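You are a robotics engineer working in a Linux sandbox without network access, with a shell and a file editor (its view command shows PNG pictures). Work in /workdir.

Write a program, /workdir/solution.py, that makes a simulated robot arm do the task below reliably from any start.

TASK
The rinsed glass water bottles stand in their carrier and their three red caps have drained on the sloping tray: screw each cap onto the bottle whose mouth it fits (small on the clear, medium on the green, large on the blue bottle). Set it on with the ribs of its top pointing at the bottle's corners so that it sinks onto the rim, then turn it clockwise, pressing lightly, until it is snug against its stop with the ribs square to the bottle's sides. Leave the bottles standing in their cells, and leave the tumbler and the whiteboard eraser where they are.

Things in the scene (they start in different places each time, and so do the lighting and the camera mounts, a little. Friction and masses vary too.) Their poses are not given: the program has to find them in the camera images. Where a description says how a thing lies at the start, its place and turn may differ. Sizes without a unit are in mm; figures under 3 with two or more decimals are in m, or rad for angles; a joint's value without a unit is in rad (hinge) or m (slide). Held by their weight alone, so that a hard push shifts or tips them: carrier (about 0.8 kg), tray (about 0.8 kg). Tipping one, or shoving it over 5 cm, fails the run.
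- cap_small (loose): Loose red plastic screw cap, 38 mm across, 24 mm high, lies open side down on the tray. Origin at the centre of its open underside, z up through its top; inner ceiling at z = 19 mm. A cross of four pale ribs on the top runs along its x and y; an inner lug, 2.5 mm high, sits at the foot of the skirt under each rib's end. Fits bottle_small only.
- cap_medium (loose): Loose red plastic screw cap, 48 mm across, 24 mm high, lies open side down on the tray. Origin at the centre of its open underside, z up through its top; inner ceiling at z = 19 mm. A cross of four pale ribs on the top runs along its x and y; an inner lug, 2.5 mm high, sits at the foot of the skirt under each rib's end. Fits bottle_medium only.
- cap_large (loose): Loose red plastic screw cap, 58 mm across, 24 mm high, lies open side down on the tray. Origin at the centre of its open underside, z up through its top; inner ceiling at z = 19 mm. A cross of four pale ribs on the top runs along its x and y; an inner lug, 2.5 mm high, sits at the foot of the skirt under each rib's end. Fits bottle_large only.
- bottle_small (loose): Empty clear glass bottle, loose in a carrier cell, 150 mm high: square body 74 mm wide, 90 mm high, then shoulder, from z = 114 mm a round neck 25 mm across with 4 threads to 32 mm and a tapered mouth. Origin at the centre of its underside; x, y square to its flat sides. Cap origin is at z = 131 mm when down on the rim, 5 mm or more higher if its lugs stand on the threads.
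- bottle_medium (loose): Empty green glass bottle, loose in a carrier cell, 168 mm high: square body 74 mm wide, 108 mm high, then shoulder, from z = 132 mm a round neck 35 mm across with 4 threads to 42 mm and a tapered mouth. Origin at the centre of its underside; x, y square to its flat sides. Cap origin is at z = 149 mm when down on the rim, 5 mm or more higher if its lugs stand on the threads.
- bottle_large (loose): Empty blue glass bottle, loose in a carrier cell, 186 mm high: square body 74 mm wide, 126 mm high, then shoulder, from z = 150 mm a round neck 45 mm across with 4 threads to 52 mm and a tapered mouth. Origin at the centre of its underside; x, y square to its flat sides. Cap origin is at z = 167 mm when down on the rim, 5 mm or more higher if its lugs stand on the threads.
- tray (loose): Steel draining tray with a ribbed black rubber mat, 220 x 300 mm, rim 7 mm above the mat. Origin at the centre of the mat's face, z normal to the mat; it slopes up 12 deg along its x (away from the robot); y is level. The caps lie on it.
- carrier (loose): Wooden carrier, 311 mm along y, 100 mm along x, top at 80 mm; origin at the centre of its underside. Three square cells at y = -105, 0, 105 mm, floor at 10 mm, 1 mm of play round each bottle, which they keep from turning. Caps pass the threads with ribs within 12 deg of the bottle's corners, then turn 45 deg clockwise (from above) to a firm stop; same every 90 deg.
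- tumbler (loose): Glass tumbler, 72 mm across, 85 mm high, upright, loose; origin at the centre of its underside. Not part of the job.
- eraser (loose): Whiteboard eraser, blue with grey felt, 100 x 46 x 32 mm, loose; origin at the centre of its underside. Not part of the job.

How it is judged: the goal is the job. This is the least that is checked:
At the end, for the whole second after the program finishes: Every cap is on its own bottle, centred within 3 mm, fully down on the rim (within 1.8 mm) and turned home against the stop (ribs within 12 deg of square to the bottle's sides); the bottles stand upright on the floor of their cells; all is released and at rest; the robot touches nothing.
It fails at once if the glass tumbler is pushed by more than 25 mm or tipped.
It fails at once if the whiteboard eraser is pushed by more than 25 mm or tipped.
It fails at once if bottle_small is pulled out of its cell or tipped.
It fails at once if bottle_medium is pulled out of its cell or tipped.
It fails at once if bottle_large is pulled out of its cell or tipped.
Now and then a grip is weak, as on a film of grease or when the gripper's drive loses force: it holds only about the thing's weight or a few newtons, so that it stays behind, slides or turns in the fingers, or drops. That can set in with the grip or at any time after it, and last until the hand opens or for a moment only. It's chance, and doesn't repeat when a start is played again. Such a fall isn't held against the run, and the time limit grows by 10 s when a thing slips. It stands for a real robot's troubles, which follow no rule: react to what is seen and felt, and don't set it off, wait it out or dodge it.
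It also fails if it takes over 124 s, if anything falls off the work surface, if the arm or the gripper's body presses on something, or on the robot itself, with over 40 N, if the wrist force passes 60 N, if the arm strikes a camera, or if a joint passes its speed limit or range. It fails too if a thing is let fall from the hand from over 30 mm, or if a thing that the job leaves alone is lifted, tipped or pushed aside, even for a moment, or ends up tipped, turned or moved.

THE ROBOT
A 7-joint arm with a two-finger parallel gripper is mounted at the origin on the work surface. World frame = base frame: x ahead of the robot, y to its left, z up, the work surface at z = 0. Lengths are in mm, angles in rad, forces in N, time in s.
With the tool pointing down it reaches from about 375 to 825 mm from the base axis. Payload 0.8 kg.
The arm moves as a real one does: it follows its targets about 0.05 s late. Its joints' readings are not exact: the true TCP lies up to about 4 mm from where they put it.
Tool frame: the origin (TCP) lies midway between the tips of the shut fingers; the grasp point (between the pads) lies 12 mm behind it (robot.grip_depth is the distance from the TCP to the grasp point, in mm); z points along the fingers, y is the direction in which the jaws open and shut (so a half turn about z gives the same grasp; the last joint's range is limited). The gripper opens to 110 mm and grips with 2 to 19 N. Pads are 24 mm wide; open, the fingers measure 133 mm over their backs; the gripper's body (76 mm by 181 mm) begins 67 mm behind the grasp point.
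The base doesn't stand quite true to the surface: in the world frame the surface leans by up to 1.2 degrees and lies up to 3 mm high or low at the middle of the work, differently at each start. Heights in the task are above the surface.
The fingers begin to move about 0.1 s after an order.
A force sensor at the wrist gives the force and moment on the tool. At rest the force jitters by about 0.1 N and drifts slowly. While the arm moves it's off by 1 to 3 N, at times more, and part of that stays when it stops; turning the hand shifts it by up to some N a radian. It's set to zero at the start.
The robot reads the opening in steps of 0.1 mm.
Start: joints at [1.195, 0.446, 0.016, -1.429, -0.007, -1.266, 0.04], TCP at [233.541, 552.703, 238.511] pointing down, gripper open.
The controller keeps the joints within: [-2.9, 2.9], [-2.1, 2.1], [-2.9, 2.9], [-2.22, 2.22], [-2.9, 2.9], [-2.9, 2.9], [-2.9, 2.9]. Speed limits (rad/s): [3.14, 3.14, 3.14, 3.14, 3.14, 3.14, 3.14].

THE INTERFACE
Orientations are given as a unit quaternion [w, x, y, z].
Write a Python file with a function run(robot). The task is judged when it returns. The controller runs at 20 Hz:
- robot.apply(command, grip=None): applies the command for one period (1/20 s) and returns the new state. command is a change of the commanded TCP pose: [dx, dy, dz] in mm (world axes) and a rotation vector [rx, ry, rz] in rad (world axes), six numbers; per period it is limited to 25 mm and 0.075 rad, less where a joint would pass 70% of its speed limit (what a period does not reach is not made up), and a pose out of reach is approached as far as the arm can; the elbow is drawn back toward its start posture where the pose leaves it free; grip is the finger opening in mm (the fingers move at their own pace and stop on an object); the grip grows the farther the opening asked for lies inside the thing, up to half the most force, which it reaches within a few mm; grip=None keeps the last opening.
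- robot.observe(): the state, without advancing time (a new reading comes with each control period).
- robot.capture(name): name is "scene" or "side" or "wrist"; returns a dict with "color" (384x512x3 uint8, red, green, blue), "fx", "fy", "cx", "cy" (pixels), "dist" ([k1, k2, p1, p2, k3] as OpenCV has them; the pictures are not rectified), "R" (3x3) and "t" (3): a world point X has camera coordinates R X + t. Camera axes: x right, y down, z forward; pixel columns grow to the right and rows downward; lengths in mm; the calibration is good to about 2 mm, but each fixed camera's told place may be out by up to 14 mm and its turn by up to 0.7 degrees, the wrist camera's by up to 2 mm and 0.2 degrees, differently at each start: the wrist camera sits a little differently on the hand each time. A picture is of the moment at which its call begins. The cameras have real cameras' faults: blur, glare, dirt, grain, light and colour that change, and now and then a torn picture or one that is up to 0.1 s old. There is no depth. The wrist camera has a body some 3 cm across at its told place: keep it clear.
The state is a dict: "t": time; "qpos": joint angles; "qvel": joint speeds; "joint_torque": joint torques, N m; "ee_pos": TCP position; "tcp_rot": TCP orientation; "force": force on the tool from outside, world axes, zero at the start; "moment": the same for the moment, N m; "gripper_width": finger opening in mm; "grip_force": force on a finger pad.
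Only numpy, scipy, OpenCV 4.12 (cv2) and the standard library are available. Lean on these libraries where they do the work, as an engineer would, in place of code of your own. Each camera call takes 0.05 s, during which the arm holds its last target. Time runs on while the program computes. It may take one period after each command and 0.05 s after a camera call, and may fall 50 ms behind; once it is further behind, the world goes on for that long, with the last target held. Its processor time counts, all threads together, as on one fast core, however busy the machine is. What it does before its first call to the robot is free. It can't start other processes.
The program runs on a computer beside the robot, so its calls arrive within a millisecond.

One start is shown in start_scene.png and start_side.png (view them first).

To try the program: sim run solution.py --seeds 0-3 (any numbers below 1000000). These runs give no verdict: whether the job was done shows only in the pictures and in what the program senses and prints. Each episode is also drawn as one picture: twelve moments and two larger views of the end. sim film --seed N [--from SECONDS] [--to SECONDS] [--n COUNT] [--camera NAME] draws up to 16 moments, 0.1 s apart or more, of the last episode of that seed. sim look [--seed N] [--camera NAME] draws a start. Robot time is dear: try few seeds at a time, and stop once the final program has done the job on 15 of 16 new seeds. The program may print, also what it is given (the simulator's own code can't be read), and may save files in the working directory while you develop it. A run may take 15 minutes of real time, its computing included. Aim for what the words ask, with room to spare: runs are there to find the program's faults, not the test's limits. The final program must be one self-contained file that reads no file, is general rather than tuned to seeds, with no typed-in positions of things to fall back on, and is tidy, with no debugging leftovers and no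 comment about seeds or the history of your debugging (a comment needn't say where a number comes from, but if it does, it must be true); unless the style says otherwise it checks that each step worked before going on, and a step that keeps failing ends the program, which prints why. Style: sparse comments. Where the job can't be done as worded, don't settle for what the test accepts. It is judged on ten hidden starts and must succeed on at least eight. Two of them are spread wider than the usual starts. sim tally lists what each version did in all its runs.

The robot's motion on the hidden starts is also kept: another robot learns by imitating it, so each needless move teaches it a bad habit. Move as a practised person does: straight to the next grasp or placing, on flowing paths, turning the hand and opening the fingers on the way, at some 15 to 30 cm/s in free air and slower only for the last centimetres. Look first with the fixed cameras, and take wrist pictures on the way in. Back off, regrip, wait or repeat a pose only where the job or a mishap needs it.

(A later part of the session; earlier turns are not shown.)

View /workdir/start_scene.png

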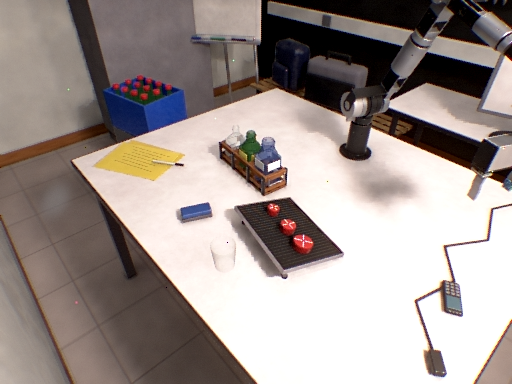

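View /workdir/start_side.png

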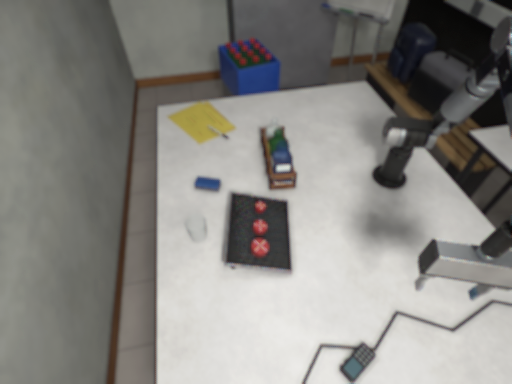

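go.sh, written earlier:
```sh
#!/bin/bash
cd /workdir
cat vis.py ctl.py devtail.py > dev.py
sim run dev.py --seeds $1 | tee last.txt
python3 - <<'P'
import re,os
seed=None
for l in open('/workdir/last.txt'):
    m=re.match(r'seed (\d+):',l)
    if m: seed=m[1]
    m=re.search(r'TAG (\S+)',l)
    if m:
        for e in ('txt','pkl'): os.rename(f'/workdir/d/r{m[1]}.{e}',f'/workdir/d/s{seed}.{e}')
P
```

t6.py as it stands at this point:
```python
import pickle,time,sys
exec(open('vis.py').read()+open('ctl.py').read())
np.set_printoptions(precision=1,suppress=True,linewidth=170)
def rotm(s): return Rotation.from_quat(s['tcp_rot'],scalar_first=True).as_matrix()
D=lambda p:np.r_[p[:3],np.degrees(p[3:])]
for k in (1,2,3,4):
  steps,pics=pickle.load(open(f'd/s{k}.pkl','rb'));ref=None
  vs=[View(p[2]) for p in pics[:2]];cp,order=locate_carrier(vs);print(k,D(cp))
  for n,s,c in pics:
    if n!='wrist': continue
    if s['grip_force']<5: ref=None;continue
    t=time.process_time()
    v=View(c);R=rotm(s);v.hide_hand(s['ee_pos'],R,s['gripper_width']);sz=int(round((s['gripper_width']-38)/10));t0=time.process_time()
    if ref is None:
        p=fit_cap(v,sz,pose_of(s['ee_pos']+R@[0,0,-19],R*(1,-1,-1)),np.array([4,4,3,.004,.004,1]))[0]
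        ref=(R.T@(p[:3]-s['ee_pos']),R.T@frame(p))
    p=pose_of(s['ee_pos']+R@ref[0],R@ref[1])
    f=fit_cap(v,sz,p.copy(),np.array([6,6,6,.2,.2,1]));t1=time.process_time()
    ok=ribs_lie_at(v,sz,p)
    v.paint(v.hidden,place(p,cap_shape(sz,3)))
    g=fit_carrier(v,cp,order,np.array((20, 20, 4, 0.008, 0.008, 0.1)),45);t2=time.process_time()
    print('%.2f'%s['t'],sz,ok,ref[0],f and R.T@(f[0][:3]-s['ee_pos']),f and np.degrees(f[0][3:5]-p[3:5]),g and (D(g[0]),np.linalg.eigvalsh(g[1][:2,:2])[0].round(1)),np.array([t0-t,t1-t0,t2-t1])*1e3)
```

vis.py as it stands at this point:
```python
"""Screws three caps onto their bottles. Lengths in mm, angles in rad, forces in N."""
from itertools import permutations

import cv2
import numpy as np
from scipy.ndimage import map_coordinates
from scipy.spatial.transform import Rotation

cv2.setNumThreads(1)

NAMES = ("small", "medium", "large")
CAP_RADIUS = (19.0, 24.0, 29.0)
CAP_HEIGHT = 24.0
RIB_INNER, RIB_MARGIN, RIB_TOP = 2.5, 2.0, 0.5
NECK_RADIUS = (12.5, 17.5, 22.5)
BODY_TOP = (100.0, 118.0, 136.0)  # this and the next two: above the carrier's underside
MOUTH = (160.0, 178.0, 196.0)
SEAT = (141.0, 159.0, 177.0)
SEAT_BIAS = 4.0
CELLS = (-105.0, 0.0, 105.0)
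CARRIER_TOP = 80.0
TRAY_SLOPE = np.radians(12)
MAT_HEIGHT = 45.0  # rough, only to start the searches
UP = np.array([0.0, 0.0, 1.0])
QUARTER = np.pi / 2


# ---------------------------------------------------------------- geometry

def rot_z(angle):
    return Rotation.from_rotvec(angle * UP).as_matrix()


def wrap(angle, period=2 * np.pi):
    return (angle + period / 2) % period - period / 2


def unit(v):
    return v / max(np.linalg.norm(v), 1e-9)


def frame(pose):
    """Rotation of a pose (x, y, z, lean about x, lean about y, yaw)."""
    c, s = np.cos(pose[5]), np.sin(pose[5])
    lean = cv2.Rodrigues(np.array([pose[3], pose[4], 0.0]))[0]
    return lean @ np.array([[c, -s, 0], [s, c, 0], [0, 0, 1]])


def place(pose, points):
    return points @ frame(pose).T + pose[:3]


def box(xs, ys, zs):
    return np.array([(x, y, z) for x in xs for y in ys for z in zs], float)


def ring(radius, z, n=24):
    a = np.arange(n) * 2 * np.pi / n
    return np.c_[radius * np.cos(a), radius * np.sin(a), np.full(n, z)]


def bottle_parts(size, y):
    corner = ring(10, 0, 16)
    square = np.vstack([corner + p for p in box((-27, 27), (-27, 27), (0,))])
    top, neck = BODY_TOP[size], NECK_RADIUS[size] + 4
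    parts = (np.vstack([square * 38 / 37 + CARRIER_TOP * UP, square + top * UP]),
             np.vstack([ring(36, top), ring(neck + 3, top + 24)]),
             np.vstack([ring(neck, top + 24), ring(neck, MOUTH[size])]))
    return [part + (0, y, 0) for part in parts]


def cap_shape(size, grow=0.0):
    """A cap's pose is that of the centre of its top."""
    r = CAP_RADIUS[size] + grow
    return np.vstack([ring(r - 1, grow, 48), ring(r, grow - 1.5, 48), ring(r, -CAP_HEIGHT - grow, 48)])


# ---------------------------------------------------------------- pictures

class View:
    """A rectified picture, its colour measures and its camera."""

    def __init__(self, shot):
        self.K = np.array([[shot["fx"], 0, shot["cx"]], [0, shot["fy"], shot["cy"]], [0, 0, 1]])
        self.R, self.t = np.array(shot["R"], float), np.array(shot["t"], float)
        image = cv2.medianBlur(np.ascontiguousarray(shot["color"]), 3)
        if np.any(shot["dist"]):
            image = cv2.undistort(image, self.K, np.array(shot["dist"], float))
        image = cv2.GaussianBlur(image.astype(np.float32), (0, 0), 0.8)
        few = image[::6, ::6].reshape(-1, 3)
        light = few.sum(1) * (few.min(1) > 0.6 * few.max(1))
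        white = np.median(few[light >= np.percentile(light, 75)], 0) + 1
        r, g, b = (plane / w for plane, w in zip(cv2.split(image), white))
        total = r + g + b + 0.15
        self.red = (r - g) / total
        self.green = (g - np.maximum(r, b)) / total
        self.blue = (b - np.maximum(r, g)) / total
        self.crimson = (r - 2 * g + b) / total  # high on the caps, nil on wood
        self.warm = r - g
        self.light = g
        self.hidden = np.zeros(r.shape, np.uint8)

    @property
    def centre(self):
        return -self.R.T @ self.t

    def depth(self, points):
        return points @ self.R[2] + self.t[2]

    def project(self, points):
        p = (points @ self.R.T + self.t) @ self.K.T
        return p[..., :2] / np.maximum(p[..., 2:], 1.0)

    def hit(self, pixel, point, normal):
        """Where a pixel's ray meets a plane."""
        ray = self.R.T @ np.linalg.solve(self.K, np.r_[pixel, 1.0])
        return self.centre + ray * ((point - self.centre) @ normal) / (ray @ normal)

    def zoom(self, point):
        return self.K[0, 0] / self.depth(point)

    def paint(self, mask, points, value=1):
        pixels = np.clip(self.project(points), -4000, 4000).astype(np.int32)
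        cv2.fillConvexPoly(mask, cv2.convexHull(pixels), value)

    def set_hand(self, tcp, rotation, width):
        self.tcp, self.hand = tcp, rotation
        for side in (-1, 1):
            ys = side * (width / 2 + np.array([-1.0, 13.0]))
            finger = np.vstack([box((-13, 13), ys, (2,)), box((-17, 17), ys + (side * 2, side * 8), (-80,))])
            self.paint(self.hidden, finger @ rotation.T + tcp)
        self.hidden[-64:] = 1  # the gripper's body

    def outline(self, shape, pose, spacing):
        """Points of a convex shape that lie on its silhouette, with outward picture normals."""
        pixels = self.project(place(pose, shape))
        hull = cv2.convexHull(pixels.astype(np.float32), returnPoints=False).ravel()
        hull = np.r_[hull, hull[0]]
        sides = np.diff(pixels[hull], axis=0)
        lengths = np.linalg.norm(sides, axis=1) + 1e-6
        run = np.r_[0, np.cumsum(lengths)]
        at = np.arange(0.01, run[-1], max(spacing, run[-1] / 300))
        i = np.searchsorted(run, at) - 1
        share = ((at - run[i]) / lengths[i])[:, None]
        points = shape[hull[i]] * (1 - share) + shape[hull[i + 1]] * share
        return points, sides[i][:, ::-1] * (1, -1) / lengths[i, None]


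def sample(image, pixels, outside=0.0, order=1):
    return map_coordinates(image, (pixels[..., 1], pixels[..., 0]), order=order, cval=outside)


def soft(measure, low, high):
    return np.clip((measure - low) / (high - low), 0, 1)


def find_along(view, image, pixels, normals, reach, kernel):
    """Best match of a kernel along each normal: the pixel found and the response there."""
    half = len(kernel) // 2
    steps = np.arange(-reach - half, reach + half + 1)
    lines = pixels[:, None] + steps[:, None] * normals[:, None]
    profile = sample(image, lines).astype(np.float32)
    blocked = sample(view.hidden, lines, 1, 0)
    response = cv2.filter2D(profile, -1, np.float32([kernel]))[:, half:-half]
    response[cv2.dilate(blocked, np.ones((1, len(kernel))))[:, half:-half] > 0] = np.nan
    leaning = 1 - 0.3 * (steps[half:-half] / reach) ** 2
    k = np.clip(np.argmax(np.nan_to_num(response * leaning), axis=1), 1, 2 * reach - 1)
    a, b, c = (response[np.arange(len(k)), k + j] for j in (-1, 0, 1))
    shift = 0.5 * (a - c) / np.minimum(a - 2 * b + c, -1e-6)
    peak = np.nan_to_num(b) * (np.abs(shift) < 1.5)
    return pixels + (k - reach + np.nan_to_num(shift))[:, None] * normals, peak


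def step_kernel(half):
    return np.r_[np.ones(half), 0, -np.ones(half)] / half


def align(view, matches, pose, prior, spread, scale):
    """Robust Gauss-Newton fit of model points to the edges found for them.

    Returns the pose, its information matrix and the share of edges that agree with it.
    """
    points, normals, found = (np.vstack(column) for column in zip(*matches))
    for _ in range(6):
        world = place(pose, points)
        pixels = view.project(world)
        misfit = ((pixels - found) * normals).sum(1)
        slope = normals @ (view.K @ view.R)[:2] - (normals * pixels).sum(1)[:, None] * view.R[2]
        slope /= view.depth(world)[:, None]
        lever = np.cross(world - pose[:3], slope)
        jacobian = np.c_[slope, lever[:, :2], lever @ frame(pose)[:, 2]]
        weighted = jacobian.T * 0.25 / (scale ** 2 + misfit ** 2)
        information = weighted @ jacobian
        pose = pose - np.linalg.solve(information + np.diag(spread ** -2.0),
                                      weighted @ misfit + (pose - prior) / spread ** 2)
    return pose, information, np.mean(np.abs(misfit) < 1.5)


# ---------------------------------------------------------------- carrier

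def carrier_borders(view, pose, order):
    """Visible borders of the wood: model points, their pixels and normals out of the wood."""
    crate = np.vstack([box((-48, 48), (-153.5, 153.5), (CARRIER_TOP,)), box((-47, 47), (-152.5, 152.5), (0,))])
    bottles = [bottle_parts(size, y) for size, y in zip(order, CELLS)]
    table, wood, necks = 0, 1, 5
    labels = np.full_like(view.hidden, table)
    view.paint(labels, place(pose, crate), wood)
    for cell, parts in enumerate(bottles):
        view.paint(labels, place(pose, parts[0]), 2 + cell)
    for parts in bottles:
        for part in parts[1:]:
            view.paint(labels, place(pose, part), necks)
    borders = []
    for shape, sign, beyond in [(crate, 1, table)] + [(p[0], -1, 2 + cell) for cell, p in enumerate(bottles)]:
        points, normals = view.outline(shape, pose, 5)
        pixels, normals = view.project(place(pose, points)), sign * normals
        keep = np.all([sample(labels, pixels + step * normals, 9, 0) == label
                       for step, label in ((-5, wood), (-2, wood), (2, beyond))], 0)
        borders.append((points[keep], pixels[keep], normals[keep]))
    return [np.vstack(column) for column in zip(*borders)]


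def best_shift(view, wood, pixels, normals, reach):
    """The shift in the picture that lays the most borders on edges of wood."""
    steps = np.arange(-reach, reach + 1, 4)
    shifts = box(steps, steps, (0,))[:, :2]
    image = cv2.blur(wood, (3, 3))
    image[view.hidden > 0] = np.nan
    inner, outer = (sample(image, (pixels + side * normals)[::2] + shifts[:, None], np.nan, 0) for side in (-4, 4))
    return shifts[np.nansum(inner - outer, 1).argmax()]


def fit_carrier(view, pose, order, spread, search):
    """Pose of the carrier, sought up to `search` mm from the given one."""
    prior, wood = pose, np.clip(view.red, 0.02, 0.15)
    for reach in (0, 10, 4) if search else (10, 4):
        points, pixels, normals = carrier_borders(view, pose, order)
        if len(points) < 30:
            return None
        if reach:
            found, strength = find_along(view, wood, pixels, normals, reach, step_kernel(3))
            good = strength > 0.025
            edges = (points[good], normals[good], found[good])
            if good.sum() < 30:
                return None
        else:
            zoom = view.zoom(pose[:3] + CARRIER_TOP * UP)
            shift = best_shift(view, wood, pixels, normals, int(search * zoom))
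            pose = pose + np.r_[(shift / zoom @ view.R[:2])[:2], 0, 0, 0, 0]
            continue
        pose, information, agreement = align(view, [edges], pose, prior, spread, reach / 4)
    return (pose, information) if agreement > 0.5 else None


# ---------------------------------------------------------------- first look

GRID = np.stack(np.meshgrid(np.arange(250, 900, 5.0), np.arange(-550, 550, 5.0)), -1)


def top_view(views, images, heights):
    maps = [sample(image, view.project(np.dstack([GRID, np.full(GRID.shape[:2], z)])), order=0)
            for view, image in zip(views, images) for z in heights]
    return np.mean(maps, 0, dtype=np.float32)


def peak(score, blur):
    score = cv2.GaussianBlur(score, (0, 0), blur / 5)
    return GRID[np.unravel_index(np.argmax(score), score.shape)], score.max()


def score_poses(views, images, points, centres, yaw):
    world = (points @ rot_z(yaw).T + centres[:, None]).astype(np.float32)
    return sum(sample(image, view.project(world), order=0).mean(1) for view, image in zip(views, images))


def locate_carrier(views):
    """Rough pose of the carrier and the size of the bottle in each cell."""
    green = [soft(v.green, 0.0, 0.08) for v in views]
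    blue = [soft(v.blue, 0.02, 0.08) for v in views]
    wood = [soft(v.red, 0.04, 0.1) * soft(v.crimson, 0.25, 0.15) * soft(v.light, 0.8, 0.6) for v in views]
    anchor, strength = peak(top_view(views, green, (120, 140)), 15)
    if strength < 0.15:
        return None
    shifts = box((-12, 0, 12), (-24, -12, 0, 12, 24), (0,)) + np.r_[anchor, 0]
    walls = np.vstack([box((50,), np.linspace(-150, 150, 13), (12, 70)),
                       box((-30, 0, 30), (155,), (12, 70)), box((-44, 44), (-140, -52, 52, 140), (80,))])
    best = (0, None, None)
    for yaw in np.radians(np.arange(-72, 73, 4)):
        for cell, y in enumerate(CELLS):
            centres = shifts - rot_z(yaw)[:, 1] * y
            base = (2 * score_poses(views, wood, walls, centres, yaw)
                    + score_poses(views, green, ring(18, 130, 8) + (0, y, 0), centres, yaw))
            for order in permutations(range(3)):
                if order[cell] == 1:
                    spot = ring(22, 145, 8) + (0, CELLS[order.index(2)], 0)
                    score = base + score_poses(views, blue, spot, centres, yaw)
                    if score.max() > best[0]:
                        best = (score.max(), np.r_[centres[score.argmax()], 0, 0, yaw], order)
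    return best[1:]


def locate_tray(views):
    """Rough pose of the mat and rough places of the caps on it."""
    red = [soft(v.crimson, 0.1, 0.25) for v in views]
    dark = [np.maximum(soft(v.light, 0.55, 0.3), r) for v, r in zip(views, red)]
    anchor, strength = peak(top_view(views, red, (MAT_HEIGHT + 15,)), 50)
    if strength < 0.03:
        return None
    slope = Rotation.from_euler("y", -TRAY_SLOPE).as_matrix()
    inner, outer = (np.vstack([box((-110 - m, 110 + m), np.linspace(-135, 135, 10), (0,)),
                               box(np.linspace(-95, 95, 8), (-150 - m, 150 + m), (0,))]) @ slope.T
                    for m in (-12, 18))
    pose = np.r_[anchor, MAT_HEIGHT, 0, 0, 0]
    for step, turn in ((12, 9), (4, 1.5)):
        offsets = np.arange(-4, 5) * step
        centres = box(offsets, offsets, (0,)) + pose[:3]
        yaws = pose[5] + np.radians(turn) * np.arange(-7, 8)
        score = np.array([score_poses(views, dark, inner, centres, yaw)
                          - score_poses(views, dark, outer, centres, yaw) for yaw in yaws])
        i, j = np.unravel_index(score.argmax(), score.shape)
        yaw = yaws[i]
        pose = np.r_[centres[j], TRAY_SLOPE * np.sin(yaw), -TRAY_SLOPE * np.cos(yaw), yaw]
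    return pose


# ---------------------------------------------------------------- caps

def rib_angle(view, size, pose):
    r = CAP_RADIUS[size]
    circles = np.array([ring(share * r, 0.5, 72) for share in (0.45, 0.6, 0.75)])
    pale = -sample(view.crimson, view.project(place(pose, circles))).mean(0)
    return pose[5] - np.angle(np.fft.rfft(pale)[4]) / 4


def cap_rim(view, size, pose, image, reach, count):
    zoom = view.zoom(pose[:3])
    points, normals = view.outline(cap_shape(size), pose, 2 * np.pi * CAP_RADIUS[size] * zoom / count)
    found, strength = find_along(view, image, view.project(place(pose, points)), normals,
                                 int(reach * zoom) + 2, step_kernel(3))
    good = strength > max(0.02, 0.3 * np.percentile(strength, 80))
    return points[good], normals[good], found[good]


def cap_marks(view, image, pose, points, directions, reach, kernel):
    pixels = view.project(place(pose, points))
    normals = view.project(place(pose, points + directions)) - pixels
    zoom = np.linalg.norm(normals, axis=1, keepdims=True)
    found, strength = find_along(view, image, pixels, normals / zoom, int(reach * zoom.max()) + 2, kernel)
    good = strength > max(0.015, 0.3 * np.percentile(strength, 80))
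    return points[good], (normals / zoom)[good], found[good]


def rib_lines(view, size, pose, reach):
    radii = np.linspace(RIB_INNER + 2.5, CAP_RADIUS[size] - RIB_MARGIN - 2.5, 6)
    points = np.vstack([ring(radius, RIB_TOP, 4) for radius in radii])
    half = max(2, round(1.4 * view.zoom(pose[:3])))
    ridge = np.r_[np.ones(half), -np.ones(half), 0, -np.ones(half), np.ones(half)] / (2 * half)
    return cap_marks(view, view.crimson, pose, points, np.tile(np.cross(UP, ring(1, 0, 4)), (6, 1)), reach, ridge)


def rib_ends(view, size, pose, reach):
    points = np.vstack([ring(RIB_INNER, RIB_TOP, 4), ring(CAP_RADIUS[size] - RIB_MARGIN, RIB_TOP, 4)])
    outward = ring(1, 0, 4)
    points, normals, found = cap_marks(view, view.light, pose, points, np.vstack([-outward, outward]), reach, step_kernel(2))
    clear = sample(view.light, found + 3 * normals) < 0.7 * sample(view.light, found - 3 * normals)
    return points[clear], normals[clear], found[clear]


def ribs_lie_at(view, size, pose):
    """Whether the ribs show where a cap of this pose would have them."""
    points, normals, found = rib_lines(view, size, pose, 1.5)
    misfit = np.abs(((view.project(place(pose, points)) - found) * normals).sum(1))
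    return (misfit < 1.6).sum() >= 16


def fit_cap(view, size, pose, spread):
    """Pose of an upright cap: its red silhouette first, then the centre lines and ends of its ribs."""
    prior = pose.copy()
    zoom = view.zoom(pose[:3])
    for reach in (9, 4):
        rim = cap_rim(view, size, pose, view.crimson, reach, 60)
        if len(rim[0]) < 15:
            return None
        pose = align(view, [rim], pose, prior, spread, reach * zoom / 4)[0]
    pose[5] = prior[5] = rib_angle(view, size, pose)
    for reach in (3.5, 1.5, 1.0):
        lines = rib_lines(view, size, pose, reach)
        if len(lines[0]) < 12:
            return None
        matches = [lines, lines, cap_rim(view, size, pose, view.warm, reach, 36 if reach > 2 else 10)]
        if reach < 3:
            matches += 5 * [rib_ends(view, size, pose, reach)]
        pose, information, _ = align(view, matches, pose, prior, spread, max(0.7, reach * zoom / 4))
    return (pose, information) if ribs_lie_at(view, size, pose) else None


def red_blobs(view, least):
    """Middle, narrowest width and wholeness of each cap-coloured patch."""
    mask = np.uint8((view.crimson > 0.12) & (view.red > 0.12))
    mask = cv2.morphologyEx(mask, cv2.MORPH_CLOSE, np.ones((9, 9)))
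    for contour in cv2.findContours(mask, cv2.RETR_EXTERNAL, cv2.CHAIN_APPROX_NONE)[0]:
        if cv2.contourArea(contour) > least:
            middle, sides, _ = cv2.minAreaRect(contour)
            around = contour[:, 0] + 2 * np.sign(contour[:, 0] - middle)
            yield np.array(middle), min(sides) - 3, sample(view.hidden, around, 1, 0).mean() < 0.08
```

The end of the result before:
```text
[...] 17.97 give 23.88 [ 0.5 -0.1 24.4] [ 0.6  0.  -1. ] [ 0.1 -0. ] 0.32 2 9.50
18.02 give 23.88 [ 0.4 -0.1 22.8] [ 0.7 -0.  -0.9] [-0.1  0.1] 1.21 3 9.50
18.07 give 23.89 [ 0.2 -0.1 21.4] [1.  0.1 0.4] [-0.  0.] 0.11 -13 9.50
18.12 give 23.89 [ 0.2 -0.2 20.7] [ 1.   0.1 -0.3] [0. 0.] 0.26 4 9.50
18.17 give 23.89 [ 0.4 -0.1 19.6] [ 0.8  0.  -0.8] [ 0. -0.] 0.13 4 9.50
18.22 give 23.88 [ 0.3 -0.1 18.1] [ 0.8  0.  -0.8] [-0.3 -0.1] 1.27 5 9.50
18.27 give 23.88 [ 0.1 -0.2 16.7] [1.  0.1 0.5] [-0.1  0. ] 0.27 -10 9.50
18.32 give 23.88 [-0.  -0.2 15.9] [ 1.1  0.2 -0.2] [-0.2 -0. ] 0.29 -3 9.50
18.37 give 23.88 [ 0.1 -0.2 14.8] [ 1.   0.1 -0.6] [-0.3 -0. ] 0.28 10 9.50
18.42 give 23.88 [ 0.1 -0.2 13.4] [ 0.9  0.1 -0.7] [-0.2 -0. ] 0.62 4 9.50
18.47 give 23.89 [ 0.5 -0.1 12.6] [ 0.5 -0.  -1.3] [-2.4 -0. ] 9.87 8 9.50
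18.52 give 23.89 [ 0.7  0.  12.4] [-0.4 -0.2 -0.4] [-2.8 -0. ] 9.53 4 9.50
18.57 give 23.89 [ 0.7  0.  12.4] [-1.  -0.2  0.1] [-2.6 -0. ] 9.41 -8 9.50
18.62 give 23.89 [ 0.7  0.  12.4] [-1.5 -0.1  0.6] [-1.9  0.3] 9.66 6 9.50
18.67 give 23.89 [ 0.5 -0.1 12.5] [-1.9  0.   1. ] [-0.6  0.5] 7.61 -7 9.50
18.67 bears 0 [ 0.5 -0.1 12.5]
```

```bash
cd /workdir; cat > t7.py <<'E'
import pickle,time,sys,re
exec(open('vis.py').read()+open('ctl.py').read())
np.set_printoptions(precision=1,suppress=True,linewidth=170)
def rotm(s): return Rotation.from_quat(s['tcp_rot'],scalar_first=True).as_matrix()
D=lambda p:np.r_[p[:3],np.degrees(p[3:])]
num=lambda l:[float(x) for x in re.findall(r'-?\d+\.?\d*',l)]
for k in map(int,sys.argv[1:]):
  steps,pics=pickle.load(open(f'd/s{k}.pkl','rb'));L=open(f'd/s{k}.txt').read().split('\n')
  order=eval(re.search(r'start (\(.*?\))',L[0])[1]);cp=np.array(num([l for l in L if ' carrier ' in l][-1])[1:7]);cp[3:]=np.radians(cp[3:]);cp[3:5]=0
  print(k,D(cp))
  for l in L:
    if ' inhand ' in l: ih=np.array(num(l)[1:4]);t0=num(l)[0]
    if ' bears ' in l:
      t,sz=num(l)[:2];sz=int(sz);s=min(steps,key=lambda a:abs(a[0]['t']-t+.15))[0];R=rotm(s);top=s['ee_pos']+R@ih;out=[]
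      for n,s2,c in pics:
        if n=='wrist' and t0<s2['t']<t:
          v=View(c);R2=rotm(s2);v.set_hand(s2['ee_pos'],R2,s2['gripper_width']);v.paint(v.hidden,(cap_shape(sz,3)*(1,1,-1)+ih)@R2.T+s2['ee_pos'])
          v.hidden[v.crimson>.2]=1
          g=fit_carrier(v,cp,order,np.array((20,20,20,.002,.002,.1)),0)
          if g and np.linalg.eigvalsh(g[1][:2,:2])[0]>3:
            g=fit_carrier(v,g[0],order,np.array((20,20,20,.002,.002,.1)),0) or g
            out.append(R.T@(top-place(g[0],np.array([0,CELLS[order.index(sz)],SEAT[sz]+24])))*(1,1,-1))
      print('  ',sz,'surf %.1f'%(top[2]-SEAT[sz]-24),top[:2],'yaw %.0f'%np.degrees(bearing(R[:,0])-cp[5]),*out[-5:])
E
python3 t7.py 1 2 3 4 5 8 7 6
```

```text
1 [422.5 299.4   3.4   0.    0.   10.6]
   0 surf 17.9 [441.8 196. ] yaw 6 [ 1.   1.1 14.7] [ 0.1  0.4 11.6] [-0.6 -0.3 10.8] [-0.2 -0.  13.4] [ 0.   0.1 13.7]
   2 surf 11.9 [403.  402.2] yaw -8 [-0.6  2.2  9.5] [-0.8  2.5  8.9] [-1.2  0.5  8.2] [-1.3 -0.   7.3] [-1.2  0.   7. ]
   1 surf 10.5 [423.1 300.1] yaw 7 [0.9 0.9 4.6] [-0.   1.4  3.5] [ 0.4 -0.2  6.6] [ 0.5 -0.5  7.3] [ 0.6 -0.4  6.9]
2 [ 490.7 -108.7   -1.8    0.     0.    -9.7]
   2 surf 10.9 [506.3  -3.5] yaw -27 [-1.2 -2.5  9.5] [-2.6 -2.3  9.4] [-1.  -0.9 12.3] [ 0.3 -0.1 14.4]
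   2 surf 3.7 [505.6  -0.2] yaw -39
   2 surf 5.7 [506.7  -0.9] yaw -40
   0 surf 6.0 [ 489.3 -107.7] yaw -16 [-1.2 -2.9 11.8] [-1.2 -0.7  8.6] [-1.3 -0.1  6.4] [-0.6 -0.2  8.4] [-0.7 -0.3  9. ]
   1 surf 2.0 [ 471.3 -211.6] yaw 2 [-1.2 -1.3  4. ] [-0.6 -2.2  3.8] [-0.9 -1.1  2.4] [-0.7 -0.6  2.2] [-0.8 -0.5  1.9]
3 [595.3 159.6   1.4   0.    0.    2.3]
   1 surf 8.6 [590.1 264.7] yaw 11 [-1.3  2.2  7.9] [-2.5  2.4  3.7] [0.1 0.7 6.2] [ 0.6 -0.1  6. ] [ 0.5 -0.2  6. ]
   0 surf 11.0 [597.8  55.4] yaw 57 [ 0.7 -0.1 31. ] [-0.  -1.3  8.7] [ 0.2 -1.2 10.8] [ 0.8 -1.5 11.4] [ 0.9 -1.6 11.9]
   2 surf 7.8 [592.3 159.2] yaw 18 [-3.2 -0.2  6.3] [-3.3  0.3  4.1] [-2.4 -0.5  3.6] [-1.5 -0.7  5.5] [-1.5 -0.6  5.2]
4 [ 530.7 -100.8    1.4    0.     0.    -9.3]
   1 surf 11.4 [549.3   3.4] yaw 58 [-1.2  2.8  2.5] [ 1.1 -1.8 17.3] [ 0.8 -0.7 14.2] [ 0.1  0.3 11.4] [ 0.2  0.3 11. ]
   2 surf 12.3 [ 513.8 -203.8] yaw 18 [-0.8 -2.   8.9] [ 0.1 -4.2  6.8] [ 0.5 -1.9  9.2] [ 0.1 -0.2  9.9] [ 0.4 -0.6  9. ]
   0 surf 12.7 [ 532.2 -100.1] yaw 49 [ 1.2 -1.4 14.4] [ 2.2 -2.8 18.9] [ 0.1 -0.4  9. ] [0.  0.3 9.2] [-0.1  0.3  8.9]
5 [564.5 253.4   3.8   0.    0.   -4.7]
   0 surf 14.7 [573.5 358.3] yaw 34 [0.4 1.3 9.8] [-0.3  0.2  6.6] [-0.2 -0.2  4.8] [ 0.5 -0.2  6.5] [ 0.5 -0.2  6.9]
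   1 surf 10.1 [554.3 148.2] yaw 56 [-0.2  2.8  8.2] [-2.1  1.5  1.9] [-2.1  0.7 10.6] [-0.6 -0.4  9.9] [-0.4 -0.2 10.4]
   2 surf 16.6 [561.6 251.3] yaw -2 [-2.7  0.4  6.5] [-2.4  2.   8.8] [-1.8  1.8 13.6] [-2.   0.5 12.8] [-1.9  0.6 11.8]
   2 surf 9.0 [563.8 247.9] yaw -10
8 [ 513.2 -288.3    1.5    0.     0.     6.7]
   2 surf 9.7 [ 502.9 -182. ] yaw 52 [ 3.1  0.6 13.6] [1.6 0.8 7.2] [1.3 1.  8.4] [1.4 0.6 6.1]
   1 surf 11.7 [ 526.4 -391.1] yaw 16 [ 2.  -0.7  9.3] [ 2.8 -1.4 12. ] [ 1.7 -0.6  9.1] [1.8 0.1 9.9] [2.  0.2 9.9]
   0 surf 11.6 [ 514.4 -286.4] yaw 14 [ 1.7 -0.4 10.3] [ 2.2 -1.  10.8] [ 1.5 -0.8  9. ] [ 1.2 -0.4  8.9] [ 1.3 -0.5  8.8]
7 [446.7 265.7   3.5   0.    0.   -6.1]
   0 surf 20.4 [440.8 162.1] yaw 33 [ 9.6  9.6 46.8] [ 5.3  3.5 23.7] [ 0.   0.  13.5] [ 0.2 -0.2 15.6]
   0 surf 20.2 [440.8 161.4] yaw 33 [ 4.8  4.  23.7] [-0.4  0.5 13.4] [-0.2  0.3 15.5] [ 0.5  0.3 15.6] [ 0.4  0.3 15.9]
   0 surf 20.2 [441.5 161.1] yaw 33 [ 0.7  0.8 15.9] [ 3.9  3.8 12.2] [ 0.7  0.8 14.7] [ 0.5  0.7 16.1] [4.  4.4 9.3]
   0 surf 20.2 [441.8 160.9] yaw 33 [4.1 4.6 9.3] [ 4.6  4.6 11.5] [ 1.   0.9 14.6] [ 0.8  0.7 15.7] [4.5 4.9 9.6]
   0 surf 20.1 [443.1 161. ] yaw 33 [ 6.3  4.9 12.6] [ 2.5  1.2 15.9] [ 2.4  1.  17.1] [ 2.   1.4 15. ] [ 6.4  5.  11.9]
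   0 surf 20.0 [443.3 161. ] yaw 33 [ 1.9  2.  14.7] [ 2.8  1.4 15.6] [ 2.6  1.  17.2] [ 2.2  1.5 15.1] [ 2.   1.7 14.5]
6 [ 484.8 -232.     4.7    0.     0.    -2.5]
   2 surf 20.3 [ 493.5 -127.3] yaw 11 [ 4.5 -2.7 24.5] [ 3.3  0.4 16.2] [ 3.   0.1 16.6] [ 3.4  1.  14.9]
   2 surf 21.0 [ 492.2 -126.9] yaw 11 [ 2.1  0.4 15.6] [ 1.9  0.2 16. ] [ 2.1  0.4 15.7] [ 2.4  0.3 16. ] [ 2.   0.3 15.8]
   2 surf 20.6 [ 492.  -126.9] yaw 11 [ 1.8  0.2 15.5] [ 1.6  0.3 15.2] [ 2.1  0.1 15.6] [ 2.5  0.2 15.7] [ 1.9  0.2 15.3]
   2 surf 20.6 [ 491.3 -126.7] yaw 11 [ 0.9  0.1 15.1] [ 1.6 -0.1 15.3] [ 1.5 -0.  15.6] [ 1.4  0.1 15.3] [ 1.2 -0.  15.4]
   2 surf 20.3 [ 493.7 -127.3] yaw 11 [ 4.1  1.  15.1] [ 3.9  0.8 15.1] [ 3.7  1.  15.1] [ 3.4  1.  14.9] [ 3.4  1.1 14.8]
   2 surf 20.5 [ 491.2 -126.2] yaw 11 [ 1.1 -0.4 15. ] [ 1.5  0.2 13.9] [ 1.5  0.  14.5] [ 1.3  0.  14.4] [ 1.2  0.2 14.3]
```

```bash
cd /workdir; cat > devcfg.py <<'E'
DEV={}
def touch(job,axis):
    arm=job.arm;zero=arm.resting_wrench()
    for k in range(70):
        if (arm.wrench-zero)[:3]@axis>2.5: break
        arm.step(arm.p-0.45*axis)
    return arm.tcp
def exp_run(job):
    arm=job.arm
    for size in sorted(job.todo,key=lambda s:-job.caps[s].pose[1]):
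        job.grip=lambda s:None
        job.pick(size);pose=job.caps[size].pose;axis=frame(pose)[:,2]
        arm.step();arm.step();v=arm.look()
        f=fit_cap(v,size,pose.copy(),np.array([6,6,10,.004,.004,1]))
        arm.glide(pose[:3]+8*axis,speed=80)
        for k in range(14): arm.step(opening=0)
        t=touch(job,axis);print('cap',size,'touch-est %.1f  touch-close %.1f'%((t-pose[:3])@axis,(t-f[0][:3])@axis),'z %.1f'%t[2])
        arm.glide(pose[:3]+30*axis,speed=80);job.leave=30*axis
    for size in job.order:
        R=hand_rotation(UP,job.carrier.pose[5]+QUARTER*0)
        job.travel(lambda:(job.seat(size)+10*UP+R[:,0]*(0,8,14)[size],R),20*UP,0,lambda g,l:job.watch_carrier if l<200 else None,lambda:job.carrier.confirmed)
        t=touch(job,UP);print('rim',size,'touch-est %.1f'%(t[2]-(job.seat(size)[2]-SEAT_BIAS-5)),'surf %.1f'%(t[2]-MOUTH[size]))
        job.leave=30*UP
Job.run=exp_run
E
./go.sh 2,7 | grep -v -E 'drawn|TAG|printed'
```

```text
seed 2: ran (28.1 s)
  peaks (forces smoothed over 0.04 s; joint_speed as a share of its limit): {'wrist_N': 8.06, 'joint_speed': 0.46}
    cap 2 touch-est -4.1  touch-close -1.6 z 66.0
    cap 1 touch-est -4.8  touch-close -4.8 z 64.7
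    cap 0 touch-est -5.8  touch-close -2.1 z 63.1
    rim 1 touch-est 1.4 surf -1.3
    rim 0 touch-est 2.5 surf 0.1
    rim 2 touch-est 3.7 surf 1.7
seed 7: ran (29.76 s, 0.06 s of it while the program computed)
  peaks (forces smoothed over 0.04 s; joint_speed as a share of its limit): {'wrist_N': 9.3, 'joint_speed': 0.65}
    cap 0 touch-est -8.3  touch-close -6.4 z 61.3
    cap 2 touch-est -4.4  touch-close -3.7 z 60.0
    cap 1 touch-est -7.5  touch-close -2.3 z 59.3
    rim 0 touch-est 0.4 surf 5.1
    rim 2 touch-est 2.0 surf 7.3
    rim 1 touch-est 3.5 surf 9.3
2 run
```

```bash
cd /workdir; cp d/s2.pkl d/touch2.pkl; cp d/s7.pkl d/touch7.pkl; cp d/s2.txt d/touch2.txt; cp d/s7.txt d/touch7.txt; python3 - <<'E'
s=open('vis.py').read()
i=s.index('def rib_ends(');j=s.index('def ribs_lie_at')
s=s[:i]+'''def rib_ends(view, size, pose, reach):
    """Outer ends of the ribs. Blur lengthens a pale rib; by how much shows at its inner end."""
    outward = ring(1, 0, 4)
    points, normals, found = cap_marks(view, view.light, pose, ring(RIB_INNER, RIB_TOP, 4), -outward, reach, step_kernel(2))
    growth = np.mean(((found - view.project(place(pose, points))) * normals).sum(1)) if len(points) > 2 else 1.2
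    points, normals, found = cap_marks(view, view.light, pose, ring(CAP_RADIUS[size] - RIB_MARGIN, RIB_TOP, 4),
                                       outward, reach, step_kernel(2))
    clear = sample(view.light, found + 3 * normals) < 0.7 * sample(view.light, found - 3 * normals)
    return points[clear], normals[clear], (found - growth * normals)[clear]


'''+s[j:]
s=s.replace("RIB_INNER, RIB_MARGIN, RIB_TOP = 2.5, 2.0, 0.5","RIB_INNER, RIB_MARGIN, RIB_TOP = 3.0, 2.0, 0.0")
open('vis.py','w').write(s)
E
cat > t8.py <<'E'
import pickle,time,sys,re
src=open('vis.py').read()+open('ctl.py').read()
def rotm(s): return Rotation.from_quat(s['tcp_rot'],scalar_first=True).as_matrix()
num=lambda l:[float(x) for x in re.findall(r'-?\d+\.?\d*',l)]
T={2:{2:66,1:64.7,0:63.1},7:{0:61.3,2:60,1:59.3}}
for var in sys.argv[1:]:
  exec(src);exec(var);print(var);np.set_printoptions(precision=1,suppress=True,linewidth=170)
  for k in (2,7):
    steps,pics=pickle.load(open(f'd/touch{k}.pkl','rb'));L=open(f'd/touch{k}.txt').read().split('\n');out={}
    for l in L:
      if ' sight ' in l and 'None' not in l:
        x=num(l);sz=int(x[1]);p=np.array(x[2:8]);p[3:]=np.radians(p[3:])
        n,s,c=min(pics,key=lambda a:abs(a[1]['t']+.05-x[0]));v=View(c);v.set_hand(s['ee_pos'],rotm(s),s['gripper_width'])
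        f=fit_cap(v,sz,p,np.array([15,15,15,.02,.02,1]))
        out.setdefault(sz,[]).append('%d:%.1f'%(v.depth(p[:3]),f[0][2]-T[k][sz]) if f else '-')
    for sz in sorted(out): print('  ',k,sz,*out[sz])
E
python3 t8.py "pass" "RIB_MARGIN=1.5"
```

```text
pass
   2 0 179:11.8 190:13.1 212:14.6 190:18.1 171:5.6
   2 1 182:8.4 191:10.3 215:11.9 192:14.3 173:8.5
   2 2 260:9.8 232:6.1 194:10.8 171:9.9 157:7.2
   7 0 231:14.4 180:12.3 162:11.1
   7 1 196:11.8 181:10.4
   7 2 202:8.3 214:7.3 237:10.7 212:10.0 191:8.5 162:7.9
RIB_MARGIN=1.5
   2 0 179:6.1 190:7.3 212:10.3 190:13.5 171:9.8
   2 1 182:4.5 191:6.2 215:7.9 192:10.5 173:6.0
   2 2 260:4.9 232:2.7 194:8.4 171:6.9 157:4.8
   7 0 231:8.7 180:7.5 162:6.4
   7 1 196:8.0 181:6.7
   7 2 202:4.8 214:3.8 237:7.9 212:6.8 191:5.1 162:5.4
```

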